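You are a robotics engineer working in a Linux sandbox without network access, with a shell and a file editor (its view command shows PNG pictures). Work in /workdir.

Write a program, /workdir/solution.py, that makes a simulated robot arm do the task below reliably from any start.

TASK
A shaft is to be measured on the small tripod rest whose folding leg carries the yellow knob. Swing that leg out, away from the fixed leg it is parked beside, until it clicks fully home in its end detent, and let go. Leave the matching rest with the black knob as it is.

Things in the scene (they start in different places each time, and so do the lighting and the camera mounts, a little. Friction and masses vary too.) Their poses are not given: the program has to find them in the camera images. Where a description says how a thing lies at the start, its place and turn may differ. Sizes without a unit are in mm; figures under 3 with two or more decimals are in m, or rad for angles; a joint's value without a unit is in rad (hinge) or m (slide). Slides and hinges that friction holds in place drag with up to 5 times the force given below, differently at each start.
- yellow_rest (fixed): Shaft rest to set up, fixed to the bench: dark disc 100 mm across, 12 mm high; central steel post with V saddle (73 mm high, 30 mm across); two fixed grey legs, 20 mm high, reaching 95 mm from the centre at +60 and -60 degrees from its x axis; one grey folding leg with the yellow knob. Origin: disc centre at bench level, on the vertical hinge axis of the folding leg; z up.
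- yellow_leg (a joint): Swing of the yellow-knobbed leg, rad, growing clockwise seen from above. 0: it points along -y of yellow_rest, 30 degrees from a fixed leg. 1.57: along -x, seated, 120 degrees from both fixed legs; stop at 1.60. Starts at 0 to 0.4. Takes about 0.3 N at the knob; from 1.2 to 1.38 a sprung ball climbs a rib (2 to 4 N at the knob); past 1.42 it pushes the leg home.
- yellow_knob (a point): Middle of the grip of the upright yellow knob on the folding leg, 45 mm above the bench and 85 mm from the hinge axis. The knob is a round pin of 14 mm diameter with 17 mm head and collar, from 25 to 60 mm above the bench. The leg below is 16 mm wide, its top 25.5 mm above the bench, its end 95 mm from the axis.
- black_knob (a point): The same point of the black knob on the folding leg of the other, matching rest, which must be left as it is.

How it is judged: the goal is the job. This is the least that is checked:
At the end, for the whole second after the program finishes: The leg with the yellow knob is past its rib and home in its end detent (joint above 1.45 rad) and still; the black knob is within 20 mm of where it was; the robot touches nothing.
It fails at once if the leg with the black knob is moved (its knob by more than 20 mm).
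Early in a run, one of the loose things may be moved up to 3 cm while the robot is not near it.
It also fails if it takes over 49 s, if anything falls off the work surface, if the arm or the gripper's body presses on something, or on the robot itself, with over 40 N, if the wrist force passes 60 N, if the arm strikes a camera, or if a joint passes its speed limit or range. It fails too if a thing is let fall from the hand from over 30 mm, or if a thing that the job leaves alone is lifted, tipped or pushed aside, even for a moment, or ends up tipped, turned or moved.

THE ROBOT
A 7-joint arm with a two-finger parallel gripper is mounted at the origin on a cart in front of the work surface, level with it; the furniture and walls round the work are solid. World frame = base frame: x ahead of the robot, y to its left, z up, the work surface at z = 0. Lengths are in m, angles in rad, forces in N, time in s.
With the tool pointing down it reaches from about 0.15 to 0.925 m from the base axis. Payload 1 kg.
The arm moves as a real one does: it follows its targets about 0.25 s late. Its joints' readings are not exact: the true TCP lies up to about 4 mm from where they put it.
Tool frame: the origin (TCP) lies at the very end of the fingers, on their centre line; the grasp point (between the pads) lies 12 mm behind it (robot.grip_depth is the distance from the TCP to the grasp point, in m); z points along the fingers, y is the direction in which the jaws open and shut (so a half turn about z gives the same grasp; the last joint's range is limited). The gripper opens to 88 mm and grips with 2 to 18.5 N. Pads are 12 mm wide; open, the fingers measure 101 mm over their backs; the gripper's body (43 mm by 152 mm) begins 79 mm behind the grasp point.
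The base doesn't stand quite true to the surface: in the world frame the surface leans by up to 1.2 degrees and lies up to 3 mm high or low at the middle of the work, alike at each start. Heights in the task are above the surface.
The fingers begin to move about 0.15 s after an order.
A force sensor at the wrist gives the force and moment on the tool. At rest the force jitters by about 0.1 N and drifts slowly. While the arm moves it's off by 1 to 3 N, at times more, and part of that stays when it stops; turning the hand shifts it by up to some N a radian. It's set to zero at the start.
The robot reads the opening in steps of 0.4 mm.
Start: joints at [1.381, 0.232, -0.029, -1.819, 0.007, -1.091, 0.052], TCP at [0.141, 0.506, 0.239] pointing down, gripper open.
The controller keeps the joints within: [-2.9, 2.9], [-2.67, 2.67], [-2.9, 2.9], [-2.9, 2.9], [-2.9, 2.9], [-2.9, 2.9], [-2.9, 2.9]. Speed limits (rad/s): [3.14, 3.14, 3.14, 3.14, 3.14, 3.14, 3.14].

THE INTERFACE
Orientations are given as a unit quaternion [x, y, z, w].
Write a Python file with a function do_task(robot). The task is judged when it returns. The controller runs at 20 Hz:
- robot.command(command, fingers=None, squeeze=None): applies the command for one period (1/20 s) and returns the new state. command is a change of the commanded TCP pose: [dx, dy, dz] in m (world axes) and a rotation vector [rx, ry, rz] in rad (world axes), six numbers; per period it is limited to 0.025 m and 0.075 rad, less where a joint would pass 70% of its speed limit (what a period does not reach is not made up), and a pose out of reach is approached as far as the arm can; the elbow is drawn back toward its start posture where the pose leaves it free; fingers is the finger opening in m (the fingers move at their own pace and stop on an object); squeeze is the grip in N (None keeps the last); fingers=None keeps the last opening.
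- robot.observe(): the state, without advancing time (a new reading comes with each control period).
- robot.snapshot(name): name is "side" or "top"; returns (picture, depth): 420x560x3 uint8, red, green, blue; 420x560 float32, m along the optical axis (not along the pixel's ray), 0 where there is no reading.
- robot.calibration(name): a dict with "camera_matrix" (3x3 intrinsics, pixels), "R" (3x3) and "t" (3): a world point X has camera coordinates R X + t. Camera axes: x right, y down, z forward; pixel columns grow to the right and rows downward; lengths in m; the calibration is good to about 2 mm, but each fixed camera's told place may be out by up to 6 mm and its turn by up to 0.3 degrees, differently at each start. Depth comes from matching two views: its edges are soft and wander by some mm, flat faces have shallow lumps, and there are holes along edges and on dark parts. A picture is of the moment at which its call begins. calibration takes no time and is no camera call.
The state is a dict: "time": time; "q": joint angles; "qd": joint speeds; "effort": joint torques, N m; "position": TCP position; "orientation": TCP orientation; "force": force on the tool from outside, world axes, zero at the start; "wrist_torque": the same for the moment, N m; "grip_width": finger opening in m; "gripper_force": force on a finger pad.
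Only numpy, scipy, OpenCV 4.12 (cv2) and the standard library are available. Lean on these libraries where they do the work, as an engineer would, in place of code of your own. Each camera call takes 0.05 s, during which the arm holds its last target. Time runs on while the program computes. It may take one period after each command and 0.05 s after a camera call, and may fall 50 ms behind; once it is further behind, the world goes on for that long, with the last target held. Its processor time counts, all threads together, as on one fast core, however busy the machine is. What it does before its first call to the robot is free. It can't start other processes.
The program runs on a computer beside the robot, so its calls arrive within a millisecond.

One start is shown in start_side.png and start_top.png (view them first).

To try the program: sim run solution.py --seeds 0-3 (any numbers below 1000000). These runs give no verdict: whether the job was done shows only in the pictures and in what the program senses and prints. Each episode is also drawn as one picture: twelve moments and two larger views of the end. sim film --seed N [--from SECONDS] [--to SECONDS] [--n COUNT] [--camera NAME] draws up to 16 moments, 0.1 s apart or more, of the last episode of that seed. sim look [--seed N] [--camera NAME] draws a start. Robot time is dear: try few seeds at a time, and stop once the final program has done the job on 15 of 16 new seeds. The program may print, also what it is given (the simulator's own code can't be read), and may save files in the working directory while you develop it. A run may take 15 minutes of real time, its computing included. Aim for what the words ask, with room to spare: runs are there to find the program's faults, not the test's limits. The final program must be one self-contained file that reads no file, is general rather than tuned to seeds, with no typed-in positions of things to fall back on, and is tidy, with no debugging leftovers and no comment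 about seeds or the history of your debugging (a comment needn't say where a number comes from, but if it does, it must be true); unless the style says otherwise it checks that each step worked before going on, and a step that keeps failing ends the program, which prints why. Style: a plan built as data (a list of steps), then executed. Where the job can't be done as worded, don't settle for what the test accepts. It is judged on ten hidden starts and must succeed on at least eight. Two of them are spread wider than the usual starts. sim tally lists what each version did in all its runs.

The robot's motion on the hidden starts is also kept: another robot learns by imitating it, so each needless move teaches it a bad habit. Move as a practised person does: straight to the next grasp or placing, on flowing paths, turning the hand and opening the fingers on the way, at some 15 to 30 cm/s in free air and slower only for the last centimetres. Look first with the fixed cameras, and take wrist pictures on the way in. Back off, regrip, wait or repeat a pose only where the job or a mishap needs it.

View /workdir/start_side.png

View /workdir/start_top.png

```bash
cd /workdir; ls -la; sim --help; sim run --help; python3 -c "import matplotlib; print(1)"; nproc
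```

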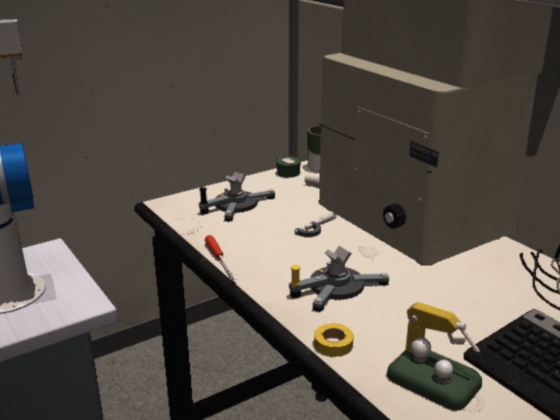

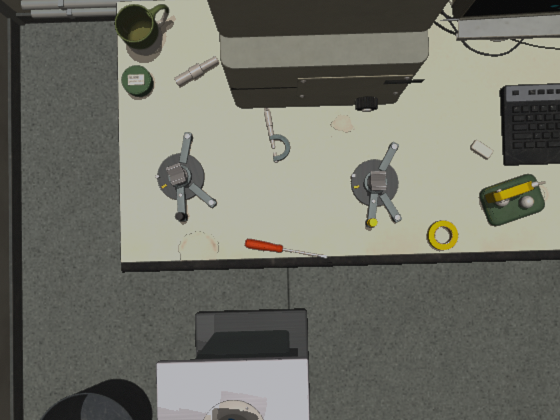

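```text
total 576
drwxr-xr-x  3 agent agent   4096 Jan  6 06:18 .
drwxr-xr-x 23 root  root    4096 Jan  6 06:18 ..
drwxr-xr-x  2 agent agent   4096 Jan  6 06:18 pics
-rw-r--r--  1 agent agent 292752 Jan  1  1970 start_side.png
-rw-r--r--  1 agent agent 278691 Jan  1  1970 start_top.png
usage: sim [-h] {run,look,film,tally} ...

positional arguments:
  {run,look,film,tally}

options:
  -h, --help            show this help message and exit
usage: sim run [-h] [--seeds SEEDS] [--film] program

positional arguments:
  program

options:
  -h, --help     show this help message and exit
  --seeds SEEDS
  --film
4
Traceback (most recent call last):
  File "<string>", line 1, in <module>
    import matplotlib; print(1)
    ^^^^^^^^^^^^^^^^^
ModuleNotFoundError: No module named 'matplotlib'
```

```bash
cd /workdir; sim look --help; sim film --help; for s in 0 1 2 3 4 5; do sim look --seed $s; done; ls pics
cat > grab.py <<'E'
import numpy as np, time, os, pickle
def do_task(robot):
    d={}
    for n in ("top","side"):
        d[n]=[robot.snapshot(n) for _ in range(3)]
        d[n+"_cal"]=robot.calibration(n)
    d["state"]=robot.observe()
    os.makedirs("data",exist_ok=True)
    import zlib
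    k=zlib.crc32(d["top_cal"]["t"].tobytes()) if hasattr(d["top_cal"]["t"],"tobytes") else int(time.time()*1000)
    pickle.dump(d,open(f"data/{k}.pkl","wb"))
    print(k,d["state"],d["top_cal"],d["side_cal"], [a for a in dir(robot) if not a.startswith('_')])
E
sim run grab.py --seeds 0-1
```

```text
usage: sim look [-h] [--seed SEED] [--camera CAMERA]

options:
  -h, --help       show this help message and exit
  --seed SEED
  --camera CAMERA
usage: sim film [-h] [--seed SEED] [--from START] [--to STOP] [--n N]
                [--camera CAMERA]

options:
  -h, --help       show this help message and exit
  --seed SEED
  --from START
  --to STOP
  --n N
  --camera CAMERA
picture: /workdir/pics/look_1.png
picture: /workdir/pics/look_2.png
picture: /workdir/pics/look_3.png
picture: /workdir/pics/look_4.png
picture: /workdir/pics/look_5.png
picture: /workdir/pics/look_6.png
look_1.png
look_2.png
look_3.png
look_4.png
look_5.png
look_6.png
seed 0: ran (1.6 s)
  peaks (forces smoothed over 0.04 s; joint_speed as a share of its limit): {'wrist_N': 0.01, 'joint_speed': 0.0}
  printed:
    2499982943 {'time': 0.3, 'q': array([ 1.3815078 ,  0.23218269, -0.02861544, -1.81940553,  0.00759564,
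           -1.09066814,  0.05209684]), 'qd': array([ 7.19102131e-04, -2.14156908e-03, -4.93548233e-04,  1.09835212e-03,
            4.23671259e-05,  1.93848157e-04,  9.78487069e-04]), 'effort': array([-1.05378765e-01, -1.11795543e+01, -4.54086481e-01,  6.57140874e+00,
           -2.32227024e-01, -2.71285915e-03, -8.38035751e-03]), 'position': array([0.14135563, 0.50566386, 0.23813874]), 'orientation': array([ 7.96673194e-01,  6.04410240e-01, -2.63011038e-04,  1.23074670e-04]), 'force': array([-0.05554832,  0.01047221, -0.02391439]), 'wrist_torque': array([ 0.00718852, -0.00875182,  0.00416443]), 'gripper_force': 0.0, 'grip_width': 0.088} {'camera_matrix': array([[646.11820577,   0.        , 283.5509155 ],
           [  0.        , 646.11820577, 201.5536465 ],
           [  0.        ,   0.        ,   1.        ]]), 'R': array([[ 0.002637  , -0.99989526, -0.01423108],
           [-0.9987576 , -0.00192529, -0.04979513],
           [ 0.04976251,  0.01434471, -0.99865806]]), 't': array([-0.11614045,  0.5086389 ,  1.35064767])} {'camera_matrix': array([[664.4437463 ,   0.        , 272.83929368],
           [  0.        , 664.4437463 , 216.17282801],
           [  0.        ,   0.        ,   1.        ]]), 'R': array([[ 0.83493554, -0.54912046, -0.03673384],
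           [-0.26611023, -0.34439185, -0.90032194],
           [ 0.48173436,  0.76148603, -0.43367156]]), 't': array([-0.48520582,  0.13447917,  1.21121703])} ['PlanningError', 'calibration', 'command', 'grip_depth', 'observe', 'snapshot']
seed 1: ran (1.6 s)
  peaks (forces smoothed over 0.04 s; joint_speed as a share of its limit): {'wrist_N': 0.01, 'joint_speed': 0.0}
  printed:
    4177312793 {'time': 0.3, 'q': array([ 1.38150543,  0.2321739 , -0.02861431, -1.81940957,  0.00759348,
           -1.09066722,  0.05210544]), 'qd': array([-6.74662232e-04,  2.00813045e-04,  9.22201182e-05,  1.33882230e-04,
            3.88085513e-04,  1.62674821e-03, -9.67369036e-04]), 'effort': array([-9.15748185e-02, -1.11885097e+01, -4.44155848e-01,  6.55788770e+00,
           -2.31222821e-01, -1.32955308e-04, -8.05974167e-04]), 'position': array([0.14135645, 0.50566187, 0.23814173]), 'orientation': array([ 7.96675884e-01,  6.04406695e-01, -2.60401757e-04,  1.21786283e-04]), 'force': array([-0.05843338, -0.04463425,  0.00817554]), 'wrist_torque': array([-0.00458376, -0.01216163,  0.01440918]), 'gripper_force': 0.0, 'grip_width': 0.088} {'camera_matrix': array([[646.11820577,   0.        , 283.5509155 ],
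           [  0.        , 646.11820577, 201.5536465 ],
           [  0.        ,   0.        ,   1.        ]]), 'R': array([[-0.01932641, -0.99976664, -0.00965191],
           [-0.99949608,  0.01956252, -0.02499787],
           [ 0.02518086,  0.00916393, -0.99964091]]), 't': array([-0.12338635,  0.47765173,  1.35759922])} {'camera_matrix': array([[664.4437463 ,   0.        , 272.83929368],
           [  0.        , 664.4437463 , 216.17282801],
           [  0.        ,   0.        ,   1.        ]]), 'R': array([[ 0.84125837, -0.54007721, -0.02451472],
           [-0.26905739, -0.37890883, -0.8854582 ],
           [ 0.46892695,  0.75149498, -0.46407199]]), 't': array([-0.49353511,  0.11230274,  1.21600982])} ['PlanningError', 'calibration', 'command', 'grip_depth', 'observe', 'snapshot']
2 run
```

```bash
cd /workdir; python3 -c "
import cv2,numpy as np
im=[cv2.imread(f'pics/look_{i}.png') for i in range(1,7)]
print(im[0].shape)
cv2.imwrite('m.png',np.vstack(im[:3]));cv2.imwrite('m2.png',np.vstack(im[3:]))"; sim run grab.py --seeds 2-15 | grep -v '^  ' ; ls data pics
```

View /workdir/m.png

```text
(420, 560, 3)
seed 2: ran (1.6 s)
seed 3: ran (1.6 s)
seed 4: ran (1.6 s)
seed 5: ran (1.6 s)
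seed 6: ran (1.6 s)
seed 7: ran (1.6 s)
seed 8: ran (1.6 s)
seed 9: ran (1.6 s)
seed 10: ran (1.6 s)
seed 11: ran (1.6 s)
seed 12: ran (1.6 s)
seed 13: ran (1.6 s)
seed 14: ran (1.6 s)
seed 15: ran (1.6 s)
14 run
data:
1356659983.pkl
1493297540.pkl
1668523211.pkl
1730037109.pkl
1851588663.pkl
1924893473.pkl
1994892901.pkl
2342568976.pkl
2499982943.pkl
2824965401.pkl
2911090721.pkl
4177312793.pkl
521722453.pkl
679725335.pkl
734859014.pkl
825095402.pkl

pics:
look_1.png
look_2.png
look_3.png
look_4.png
look_5.png
look_6.png
```

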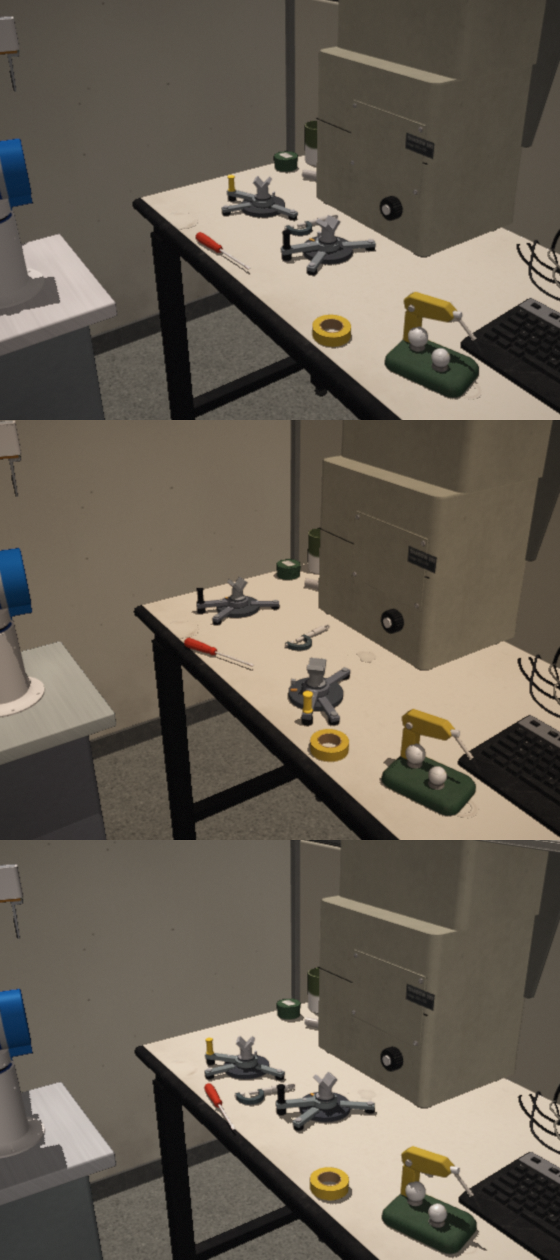

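```bash
cd /workdir; cat > v.py <<'E'
import cv2,numpy as np,pickle,glob,os
fs=sorted(glob.glob('data/*.pkl'),key=os.path.getmtime)
D=[pickle.load(open(f,'rb')) for f in fs]
t=[cv2.resize(d['top'][0][0][70:290,100:480,::-1],None,fx=1.3,fy=1.3) for d in D]
cv2.imwrite('m.png',np.vstack([np.hstack(t[i:i+4]) for i in range(0,16,4)]))
def cloud(d,n,i=0):
    c=d[n+'_cal'];z=d[n][i][1];v,u=np.indices(z.shape)
    P=np.stack([u,v,np.ones_like(u)],-1)@np.linalg.inv(c['camera_matrix']).T*z[...,None]
    return (P-c['t'])@c['R']
rows=[]
for n,sl in (('top',np.s_[100:280,130:450]),('side',np.s_[150:330,150:470])):
    d=D[0];P=cloud(d,n)
    h=cv2.applyColorMap(np.clip((P[...,2]+.01)/.09*255,0,255).astype('u1'),cv2.COLORMAP_TURBO);h[d[n][0][1]==0]=0
    rows.append(np.hstack([cv2.resize(x[sl],None,fx=3,fy=3,interpolation=0) for x in (d[n][0][0][...,::-1],h)]))
    a,b=d[n][0][1],d[n][1][1];m=(a>0)&(b>0);print(np.median(abs(a-b)[m]),np.std(d[n][0][0].astype(float)-d[n][1][0]))
cv2.imwrite('m2.png',np.vstack(rows))
E
python3 v.py
```

View /workdir/m.png

View /workdir/m2.png

```text
0.004564643 0.722310830950178
0.004298687 1.2223277455934882
```

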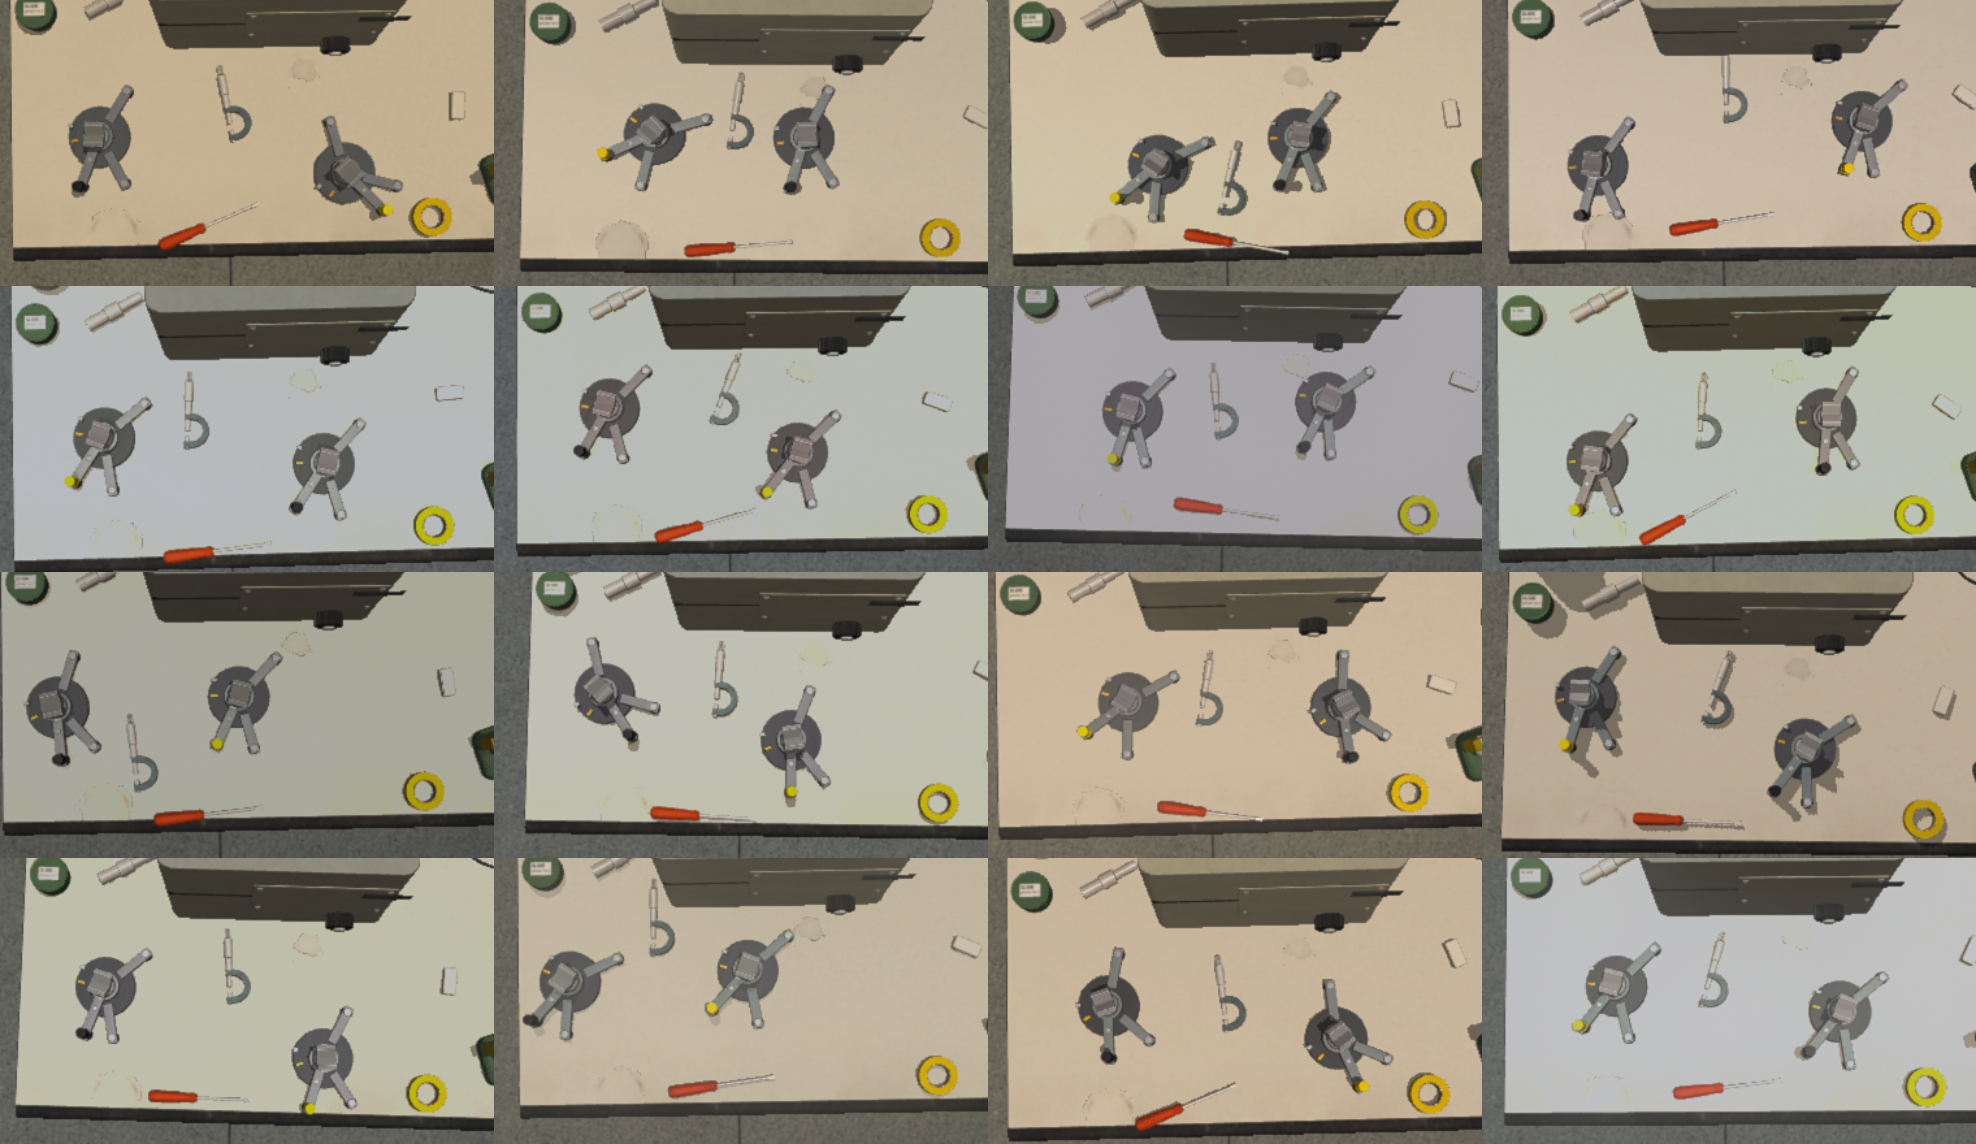

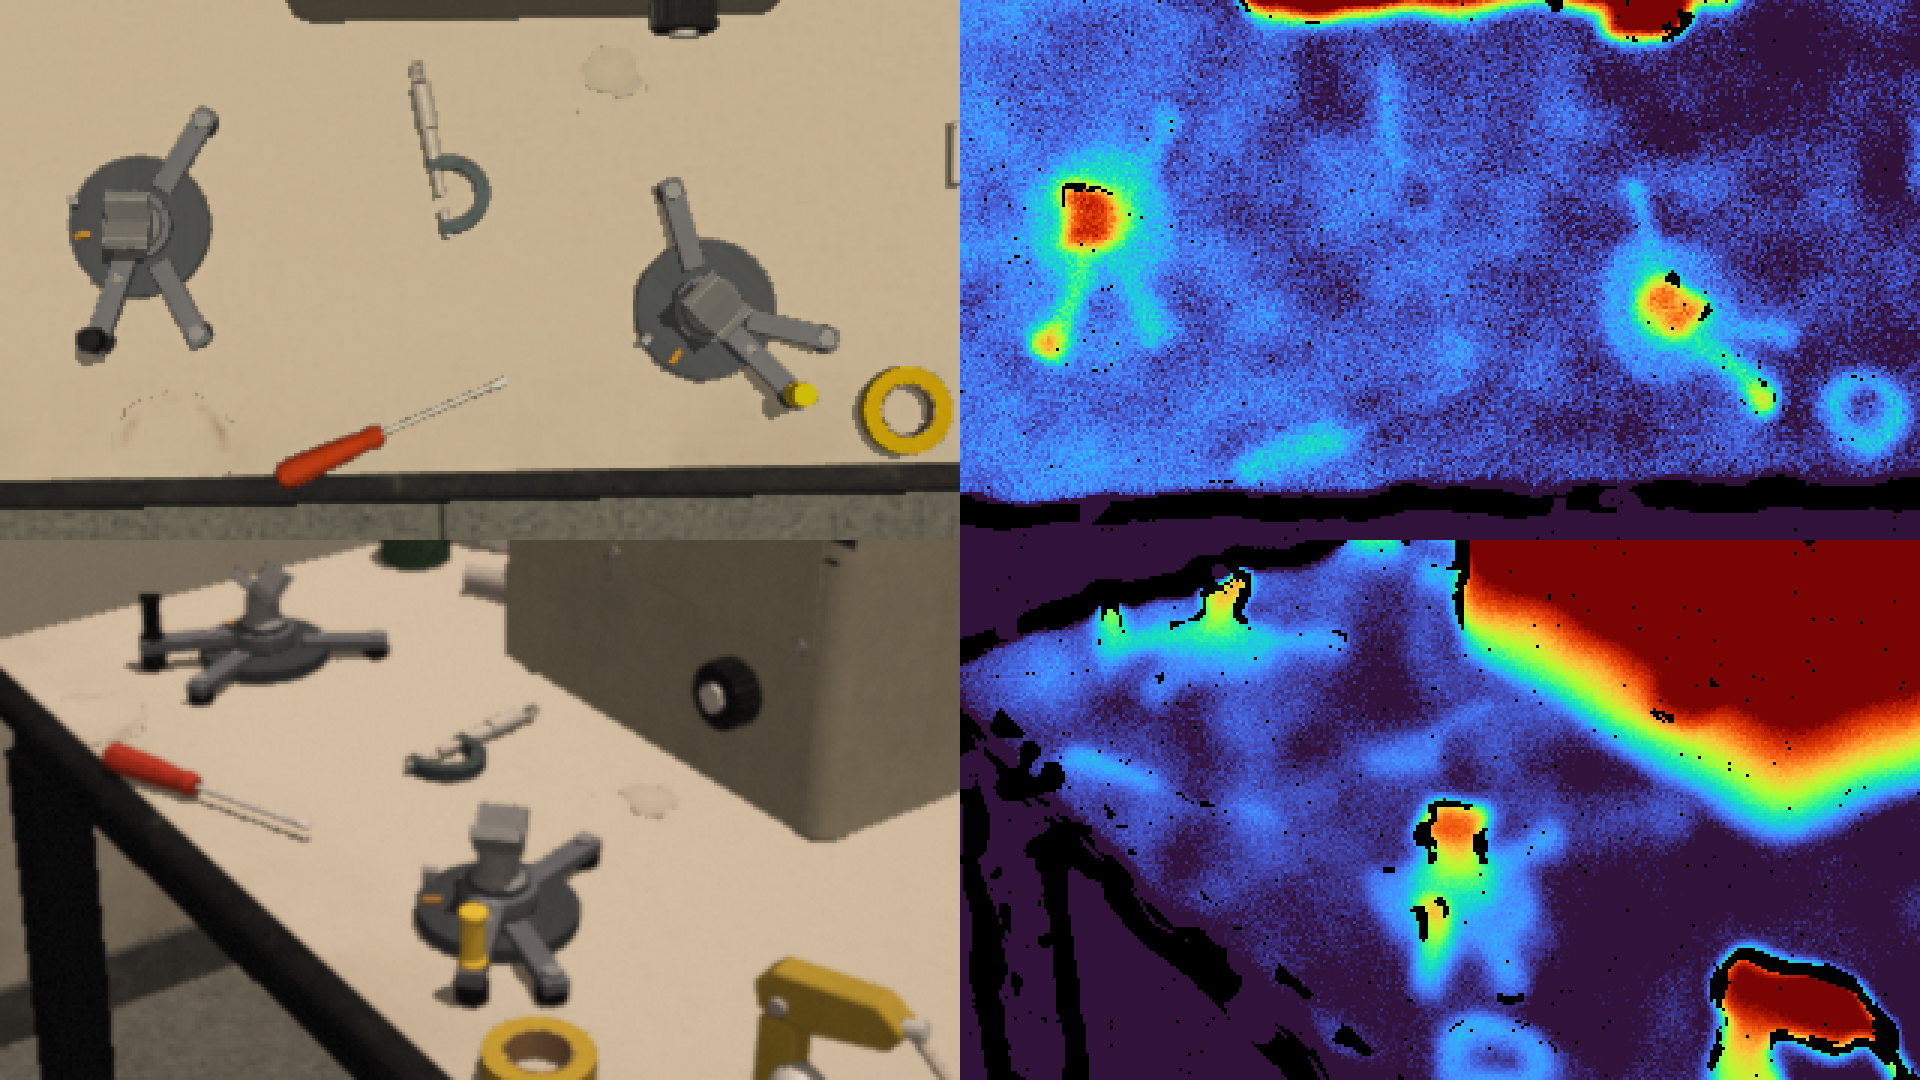

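```bash
cd /workdir; cat > v2.py <<'E'
import cv2,numpy as np,pickle,glob,os
fs=sorted(glob.glob('data/*.pkl'),key=os.path.getmtime)
D=[pickle.load(open(f,'rb')) for f in fs]
t=[];s=[]
for d in D:
    im=d['top'][0][0];hsv=cv2.cvtColor(im,cv2.COLOR_RGB2HSV)
    m=((hsv[...,0]>18)&(hsv[...,0]<38)&(hsv[...,1]>150)&(hsv[...,2]>90)).astype('u1')
    n,l,st,c=cv2.connectedComponentsWithStats(m)
    k=[i for i in range(1,n) if 35<st[i,4]<130 and c[i,0]<430 and c[i,1]>120]
    print([(st[i,4],hsv[l==i].mean(0).round()) for i in k])
    u,v=c[k[0]].astype(int)
    t.append(cv2.resize(im[v-100:v+20,u-55:u+65,::-1],None,fx=4,fy=4,interpolation=cv2.INTER_CUBIC))
    P=[]
    for nme in('top','side'):
        cal=d[nme+'_cal'];z=d[nme][0][1];vv,uu=np.indices(z.shape)
        X=((np.stack([uu,vv,np.ones_like(uu)],-1)@np.linalg.inv(cal['camera_matrix']).T*z[...,None])-cal['t'])@cal['R']
        X=X[(z>0)&(abs(X[...,2])<.025)&(X[...,0]>.38)&(X[...,0]<.7)&(abs(X[...,1]+.1)<.4)]
        A=np.c_[X[:,0]-.48,X[:,1],np.ones(len(X))];w=np.ones(len(X),bool)
        for _ in range(6):
            p=np.linalg.lstsq(A[w],X[w,2],rcond=None)[0];w=abs(A@p-X[:,2])<.009
        print('   ',nme,(p*1000).round(1),(-cal['t']@cal['R']).round(3))
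cv2.imwrite('m.png',np.vstack([np.hstack(t[i:i+4]) for i in range(0,16,4)]))
E
python3 v2.py
```

View /workdir/m.png

```text
[(np.int32(69), array([ 26., 237., 176.]))]
    top [-8.9 16.9  0.7] [ 0.441 -0.145  1.368]
    side [-6.9 14.8 -3.1] [-0.125 -1.138  0.652]
[(np.int32(68), array([ 25., 237., 186.]))]
    top [-10.6  15.1  -0.9] [ 0.441 -0.135  1.373]
    side [-5.1 21.2 -0.5] [-0.143 -1.142  0.629]
[(np.int32(56), array([ 25., 234., 188.]))]
    top [-11.1  18.6   1.8] [ 0.427 -0.153  1.397]
    side [ 0.7 17.5  7. ] [-0.12  -1.143  0.647]
[(np.int32(66), array([ 24., 234., 194.]))]
    top [-6.2  9.9 -1.8] [ 0.443 -0.153  1.392]
    side [-6.   8.2 -5.9] [-0.143 -1.145  0.643]
[(np.int32(61), array([ 29., 234., 165.]))]
    top [-8.3 13.6 -0.3] [ 0.443 -0.147  1.364]
    side [-8.3 20.5  4.4] [-0.136 -1.137  0.652]
[(np.int32(54), array([ 30., 221., 175.]))]
    top [-12.4  14.   -3.4] [ 0.418 -0.147  1.395]
    side [-5.8 20.1 10. ] [-0.114 -1.148  0.637]
[(np.int32(42), array([ 29., 177., 166.]))]
    top [-0.6 10.7  9.2] [ 0.425 -0.166  1.395]
    side [-0.1 13.9  4.1] [-0.14  -1.148  0.653]
[(np.int32(66), array([ 29., 232., 172.]))]
    top [-6.2 15.5  6.9] [ 0.416 -0.141  1.387]
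    side [-8.2 14.6  1.8] [-0.114 -1.135  0.645]
[(np.int32(56), array([ 29., 234., 163.]))]
    top [-6.9 17.4  5.8] [ 0.442 -0.136  1.365]
    side [-3.1 18.3  3.3] [-0.141 -1.161  0.622]
[(np.int32(58), array([ 28., 237., 177.]))]
    top [-7.9 15.2  1.2] [ 0.415 -0.152  1.392]
    side [-8.4 20.   1.5] [-0.124 -1.162  0.635]
[(np.int32(68), array([ 26., 222., 197.]))]
    top [-8.1 19.2 -8. ] [ 0.43  -0.151  1.398]
    side [-14.2  17.    6.8] [-0.128 -1.122  0.629]
[(np.int32(70), array([ 25., 236., 176.]))]
    top [-10.7  13.8   7.7] [ 0.418 -0.148  1.366]
    side [-4.3 18.   7.3] [-0.137 -1.145  0.633]
[(np.int32(55), array([ 29., 239., 176.]))]
    top [-8.2 16.6 -3. ] [ 0.422 -0.155  1.397]
    side [-9.3 15.5  0.5] [-0.12  -1.154  0.648]
[(np.int32(59), array([ 26., 203., 201.]))]
    top [ 0.3 16.3 12.6] [ 0.441 -0.161  1.374]
    side [-4.1 18.6  2.3] [-0.115 -1.16   0.632]
[(np.int32(75), array([ 24., 230., 184.]))]
    top [-9.4 14.6  7.9] [ 0.417 -0.151  1.366]
    side [-6.4 17.  -0. ] [-0.11  -1.128  0.633]
[(np.int32(46), array([ 29., 169., 190.]))]
    top [-10.9  19.5   3.9] [ 0.421 -0.162  1.365]
    side [-10.2  14.2  -1.4] [-0.11  -1.16   0.646]
```

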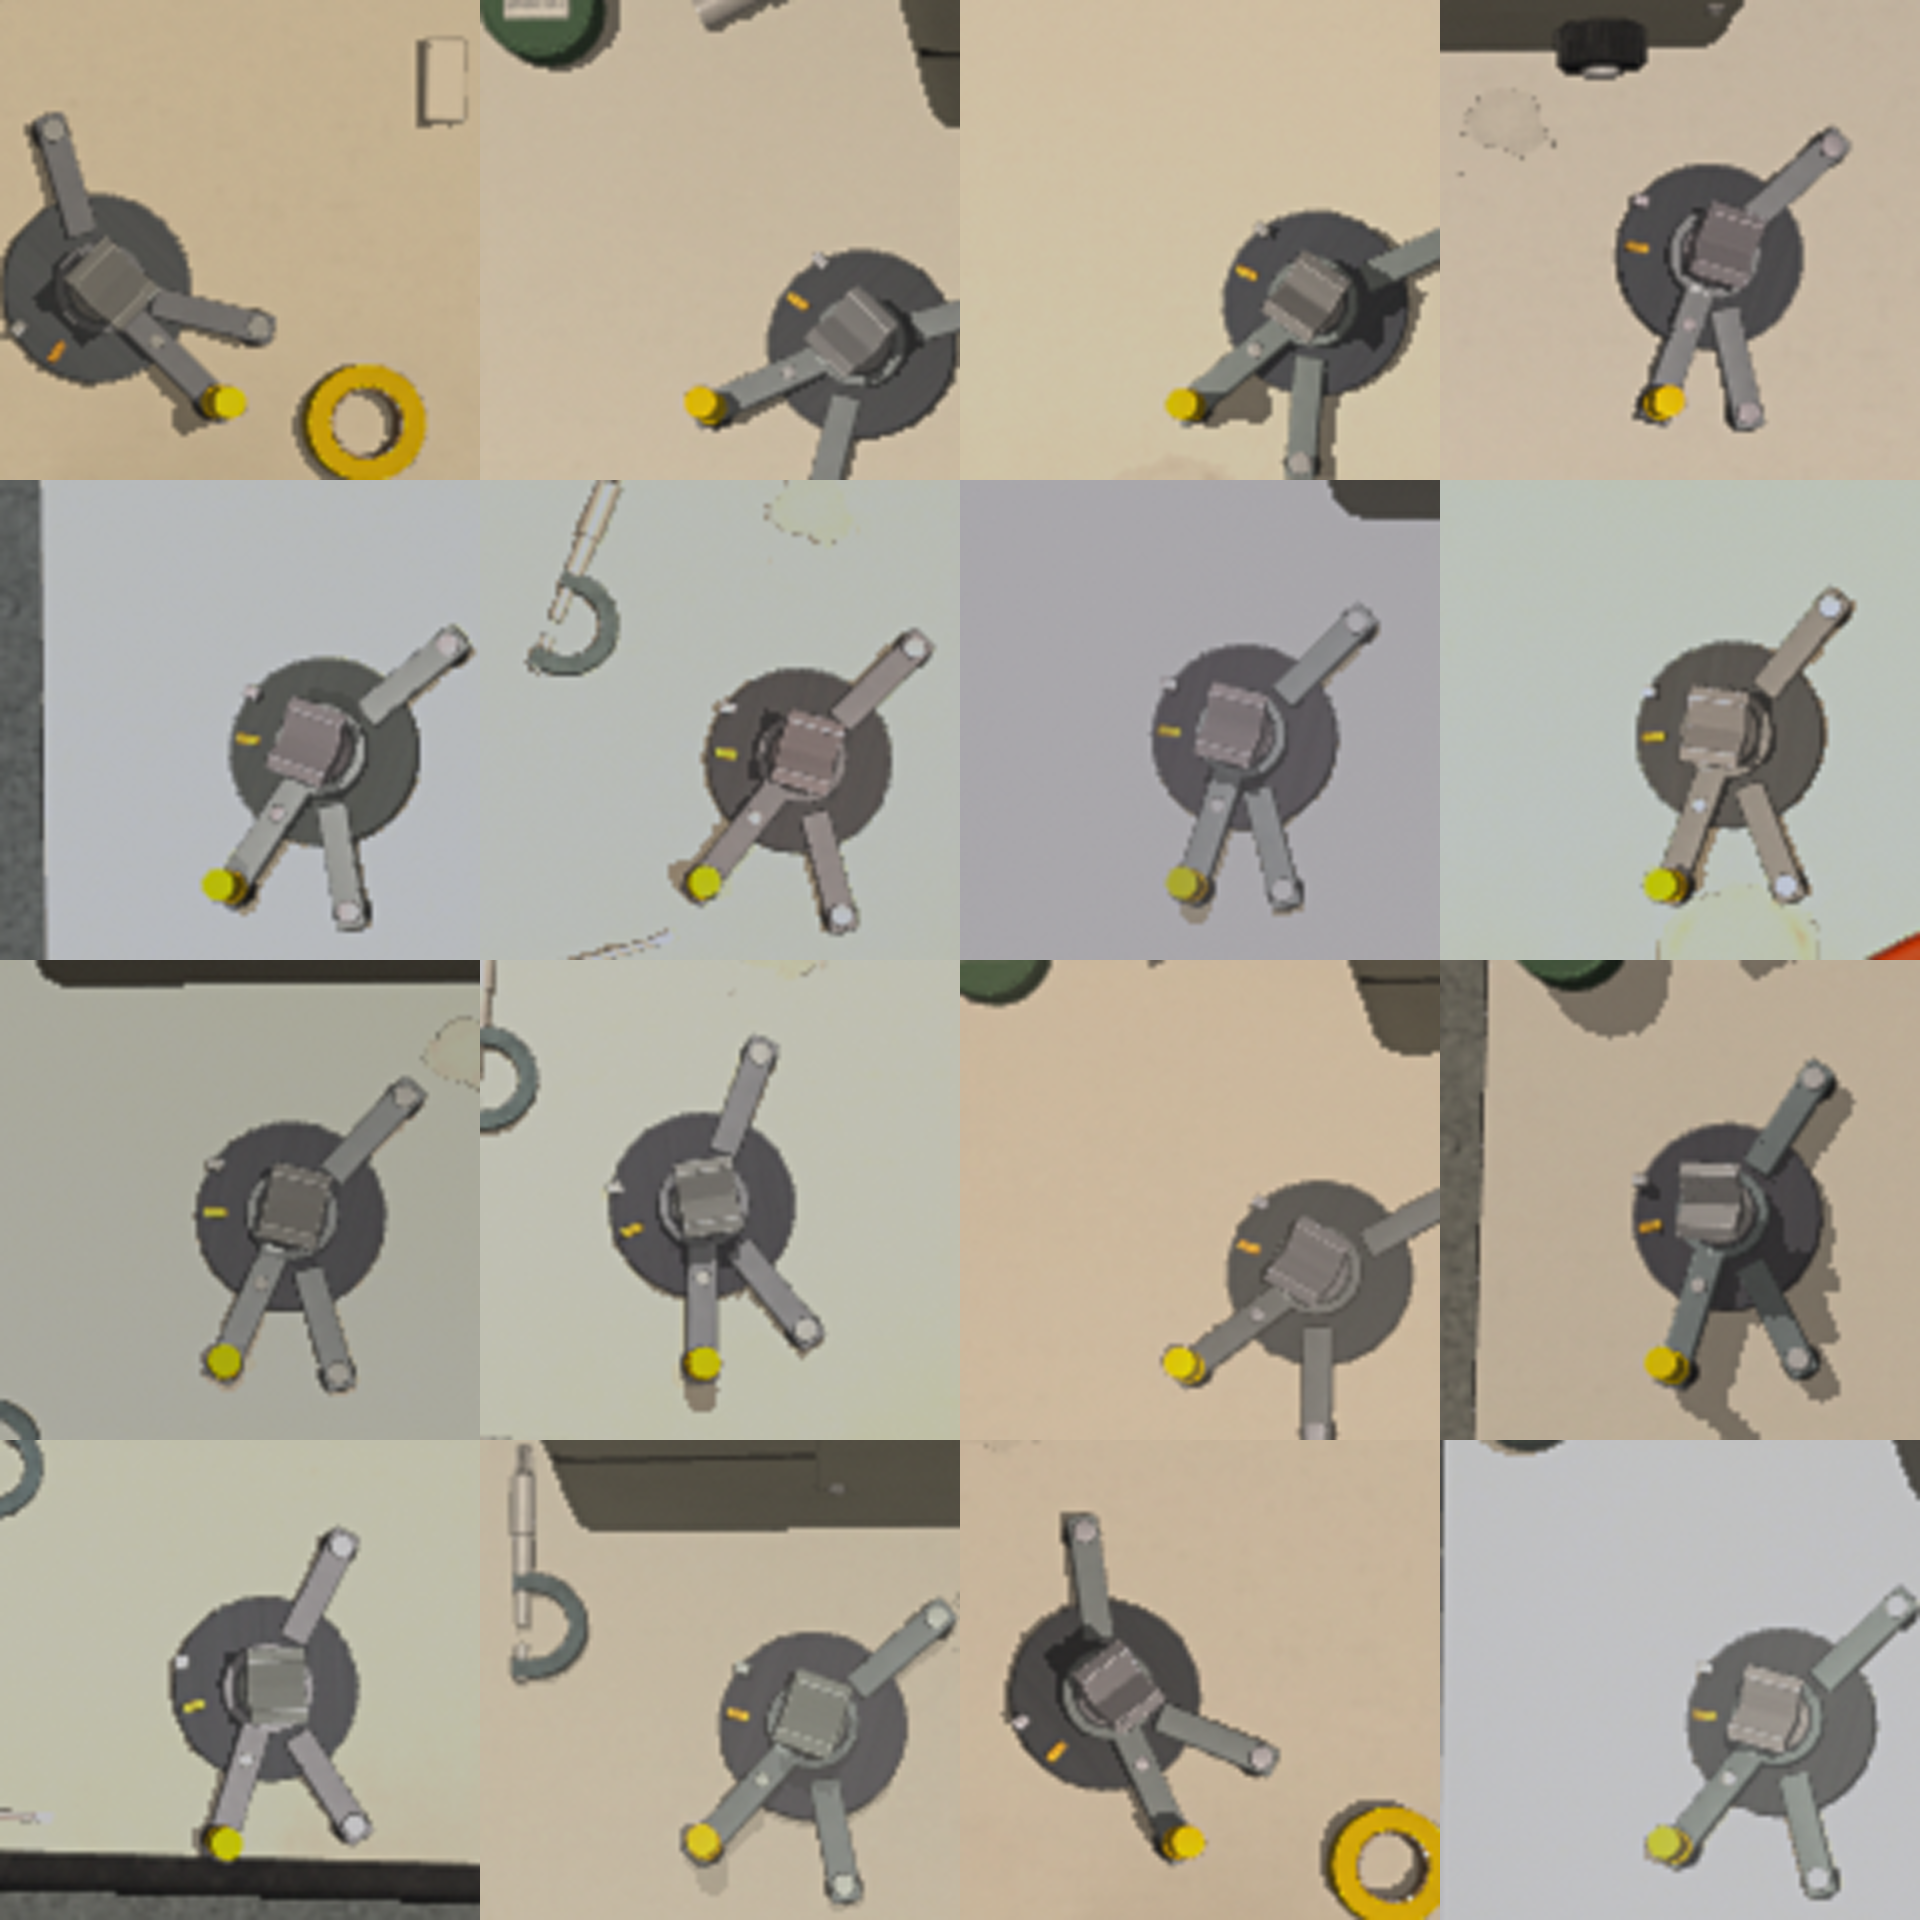

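```bash
cd /workdir; cat > per.py <<'E'
import cv2
import numpy as np
from scipy import ndimage, optimize

DISC_R, DISC_H = 0.050, 0.012
FIXED_LEG_H, LEG_H = 0.020, 0.0255
KNOB_ARM, KNOB_TOP, KNOB_HEAD_R = 0.085, 0.060, 0.0085

def unit(a):
    return np.stack([np.cos(a), np.sin(a)], -1)

class Camera:
    def __init__(self, cal):
        self.K, self.R, self.t = (np.asarray(cal[k], float) for k in ("camera_matrix", "R", "t"))
        self.centre = -self.t @ self.R
    def project(self, points):
        p = (points @ self.R.T + self.t) @ self.K.T
        return p[..., :2] / p[..., 2:]
    def rays(self, pixels):
        pixels = np.asarray(pixels, float)
        return np.concatenate([pixels, np.ones_like(pixels[..., :1])], -1) @ np.linalg.inv(self.K).T @ self.R
    def cloud(self, depth):
        v, u = np.nonzero(depth)
        return self.centre + self.rays(np.c_[u, v]) * depth[v, u, None]

class Bench:
    def __init__(self, cloud):
        pts = cloud[(abs(cloud[:, 2]) < 0.025) & (cloud[:, 0] > 0.3)][::7]
        self.mid = pts[:, :2].mean(0)
        A = np.c_[pts[:, :2] - self.mid, np.ones(len(pts))]
        keep = np.ones(len(pts), bool)
        for _ in range(5):
            fit = np.linalg.lstsq(A[keep], pts[keep, 2], rcond=None)[0]
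            keep = abs(A @ fit - pts[:, 2]) < 0.009
        self.slope, self.level = fit[:2], fit[2]
    def at(self, xy, h):
        z = (xy - self.mid) @ self.slope + self.level + h
        return np.concatenate([xy, np.asarray(z)[..., None]], -1)
    def hit(self, cam, px, h):
        d = cam.rays(px)
        s = (self.at(cam.centre[:2], h)[2] - cam.centre[2]) / (d[2] - d[:2] @ self.slope)
        return (cam.centre + s * d)[:2]

def sample(img, px):
    return ndimage.map_coordinates(img, [px[..., 1], px[..., 0]], order=1, mode="nearest")

def yellowness(picture):
    r, g, b = np.moveaxis(picture.astype(np.float32), -1, 0)
    return np.minimum(r, g) - b

def yellow_mask(picture):
    return cv2.inRange(cv2.cvtColor(picture, cv2.COLOR_RGB2HSV), (18, 135, 70), (40, 255, 255))

def knob_heads(picture, cam, bench):
    yellow = yellowness(picture)
    n, _, stats, centres = cv2.connectedComponentsWithStats(yellow_mask(picture))
    ring = unit(np.linspace(0, 2*np.pi, 24, endpoint=False))
    pattern = np.concatenate([ring * KNOB_HEAD_R * f for f in (0.5, 0.8, 0.95)])
    for (_, _, w, h, area), px in zip(stats[1:], centres[1:]):
        if 25 < area < 160 and max(w, h) < 20:
            xy = bench.hit(cam, px, KNOB_TOP)
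            cost = lambda d: -sample(yellow, cam.project(bench.at(xy + d + pattern, KNOB_TOP))).mean()
            yield xy + optimize.minimize(cost, [0, 0], method="Nelder-Mead", options=dict(initial_simplex=[[0,0],[.002,0],[0,.002]], xatol=1e-4, fatol=1)).x

def outline():
    """Edge points of disc and fixed legs: x, y, height, normal toward the brighter side."""
    rows = []
    for a in np.radians(np.r_[-44:45:6, 78:262:6]):
        rows.append([*DISC_R * unit(a), DISC_H / 2, *unit(a)])
    for a in np.radians([60, -60]):
        along, across = unit(a), unit(a + np.pi / 2)
        for side in (1, -1):
            for r in np.arange(0.058, 0.092, 0.004):
                rows.append([*(r * along + side * 0.008 * across), FIXED_LEG_H-0.003, *(side * across)])
            for r in np.arange(0.030, 0.047, 0.004):
                rows.append([*(r * along + side * 0.007 * across), FIXED_LEG_H, *(-side * across)])
    return np.array(rows)

def fit_rest(picture, cam, bench, knob):
    shade = np.log(cv2.cvtColor(picture, cv2.COLOR_RGB2GRAY).astype(np.float32) + 10)
    model = outline()
    def score(poses, img, reach):
        poses = np.atleast_2d(poses)
        turn = np.exp(1j * poses[:, 2:])
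        p = poses[:, :1] + 1j * poses[:, 1:2] + turn * (model[:, 0] + 1j * model[:, 1])
        n = turn * (model[:, 3] + 1j * model[:, 4]) * reach
        bright, dark = (sample(img, cam.project(bench.at(np.stack([q.real, q.imag], -1), model[:, 2]))) for q in (p + n, p - n))
        return np.tanh((bright - dark) / 0.5).mean(1)
    heading, swing = (g.ravel() for g in np.meshgrid(np.arange(0, 2*np.pi, 0.04), np.arange(-0.1, 1.7, 0.08)))
    poses = np.c_[knob - KNOB_ARM * unit(heading), heading + swing + np.pi / 2]
    pose = poses[np.argmax(score(poses, shade, 0.004))]
    for reach in (0.003, 0.0018):
        res = optimize.minimize(lambda p: -score(p, shade, reach)[0], pose, method="Nelder-Mead",
            options=dict(initial_simplex=pose + np.vstack([np.zeros(3), np.diag([.002, .002, .03])]), xatol=2e-4, fatol=1e-3))
        pose = res.x
    return pose, -res.fun
E
cat > v3.py <<'E'
from per import *
import pickle,glob,os,time
fs=sorted(glob.glob('data/*.pkl'),key=os.path.getmtime)
t=[]
for f in fs:
    d=pickle.load(open(f,'rb'));t0=time.time()
    cam=Camera(d['top_cal']);im,z=d['top'][0];C=cam.cloud(z);b=Bench(C)
    lv=b.level;
    r=[(fit_rest(im,cam,b,k),k) for k in knob_heads(im,cam,b)]
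    (p,s),k=max(r,key=lambda x:x[0][1])
    v=k-p[:2];ang=(p[2]-np.pi/2-np.arctan2(v[1],v[0])+np.pi)%(2*np.pi)-np.pi
    sc=Camera(d['side_cal']);sim=d['side'][0][0]
    n,l,st,c=cv2.connectedComponentsWithStats(yellow_mask(sim))
    e=sc.project(b.at(k,.0425));j=np.argmin(np.linalg.norm(c-e,axis=1))
    T=C[(C[:,2]>.11)&(C[:,0]>.3)&(abs(C[:,1]+.15)<.25)]
    print(f"{time.time()-t0:.2f}",np.round([x[0][1] for x in r],2),p.round(3),'arm',round(np.linalg.norm(v)*1e3,1),'ang',round(ang,2),'home',round(np.degrees(p[2]+np.pi)%360),'side',(c[j]-e).round(1),st[j,2:],'lv',round(lv*1e3,1),b.mid.round(2),'wall',np.percentile(T[:,0],[.2,3]).round(3))
    u,v=cam.project(b.at(p[:2],0)).astype(int)
    o=cv2.resize(im[v-60:v+60,u-60:u+60,::-1],None,fx=4,fy=4,interpolation=cv2.INTER_CUBIC)
    m=outline();q=(m[:,0]+1j*m[:,1])*np.exp(1j*p[2])
    for x in list(cam.project(b.at(np.c_[q.real,q.imag]+p[:2],m[:,2])))+[cam.project(b.at(k,.06))]:
        cv2.circle(o,tuple(((x-[u-60,v-60]+.5)*4).astype(int)),1,(0,0,255),-1)
    t.append(o)
cv2.imwrite('m.png',np.vstack([np.hstack(t[i:i+4]) for i in range(0,16,4)]))
E
python3 v3.py
```

View /workdir/m.png

```text
0.43 [0.56] [ 0.469 -0.303  5.498] arm 85.0 ang -0.01 home 135 side [6.8 1.7] [ 11  24 202] lv -4.2 [ 0.56 -0.23] wall [0.672 0.675]
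0.35 [0.53] [0.57  0.013 3.926] arm 84.5 ang 0.36 home 45 side [-2.9  0.6] [ 7 17 88] lv -5.3 [ 0.57 -0.23] wall [0.679 0.682]
0.34 [0.53] [ 0.507 -0.014  4.076] arm 84.4 ang 0.27 home 54 side [-2.5 -2.3] [ 7 17 93] lv -3.4 [ 0.57 -0.24] wall [0.677 0.683]
0.29 [0.67] [ 0.569 -0.361  4.385] arm 85.2 ang 0.03 home 71 side [-0.2 -1.1] [ 10  21 143] lv -5.0 [ 0.56 -0.24] wall [0.676 0.68 ]
0.32 [0.54] [0.552 0.079 4.339] arm 83.6 ang 0.23 home 69 side [ 0.6 -0.9] [ 8 16 79] lv -4.5 [ 0.56 -0.24] wall [0.67  0.674]
0.34 [0.56] [ 0.505 -0.238  4.417] arm 84.2 ang 0.39 home 73 side [-1.1 -3.7] [  9  20 130] lv -8.0 [ 0.56 -0.25] wall [0.672 0.678]
0.35 [0.52] [0.56  0.019 4.461] arm 84.1 ang 0.03 home 76 side [0.6 0.5] [ 7 17 92] lv 6.4 [ 0.56 -0.24] wall [0.666 0.676]
0.93 [0.18 0.12 0.57] [0.501 0.063 4.535] arm 84.0 ang 0.19 home 80 side [1.9 3.4] [ 8 18 95] lv 2.3 [ 0.56 -0.25] wall [0.673 0.676]
0.41 [0.64] [ 0.56  -0.153  4.45 ] arm 84.9 ang 0.17 home 75 side [-3.1  1.5] [ 8 19 90] lv 0.9 [ 0.56 -0.24] wall [0.671 0.677]
0.28 [0.62] [ 0.507 -0.206  4.87 ] arm 84.6 ang 0.16 home 99 side [-5.9  1.4] [  8  20 113] lv -3.1 [ 0.57 -0.24] wall [0.678 0.683]
0.33 [0.53] [0.565 0.014 4.142] arm 84.1 ang 0.37 home 57 side [-2.3 -5.4] [ 7 17 98] lv -13.0 [ 0.57 -0.24] wall [0.675 0.681]
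0.32 [0.56] [0.584 0.093 4.665] arm 84.1 ang 0.23 home 87 side [ 1.5 -1.6] [ 7 17 81] lv 4.1 [ 0.55 -0.23] wall [0.666 0.669]
0.33 [0.52] [ 0.454 -0.272  4.761] arm 85.1 ang 0.31 home 93 side [-2.7 -1.3] [  9  21 144] lv -8.1 [ 0.56 -0.25] wall [0.674 0.678]
0.31 [0.54] [ 0.579 -0.146  4.351] arm 84.1 ang 0.37 home 69 side [-1.6  5.5] [  8  18 102] lv 8.7 [ 0.56 -0.23] wall [0.669 0.68 ]
0.30 [0.62] [ 0.492 -0.298  5.35 ] arm 84.9 ang 0.23 home 127 side [2.3 6.1] [ 12  23 188] lv 3.8 [ 0.56 -0.23] wall [0.672 0.676]
0.32 [0.51] [0.566 0.049 4.418] arm 83.9 ang 0.37 home 73 side [0.4 2.4] [ 8 17 87] lv -1.5 [ 0.56 -0.24] wall [0.676 0.678]
```

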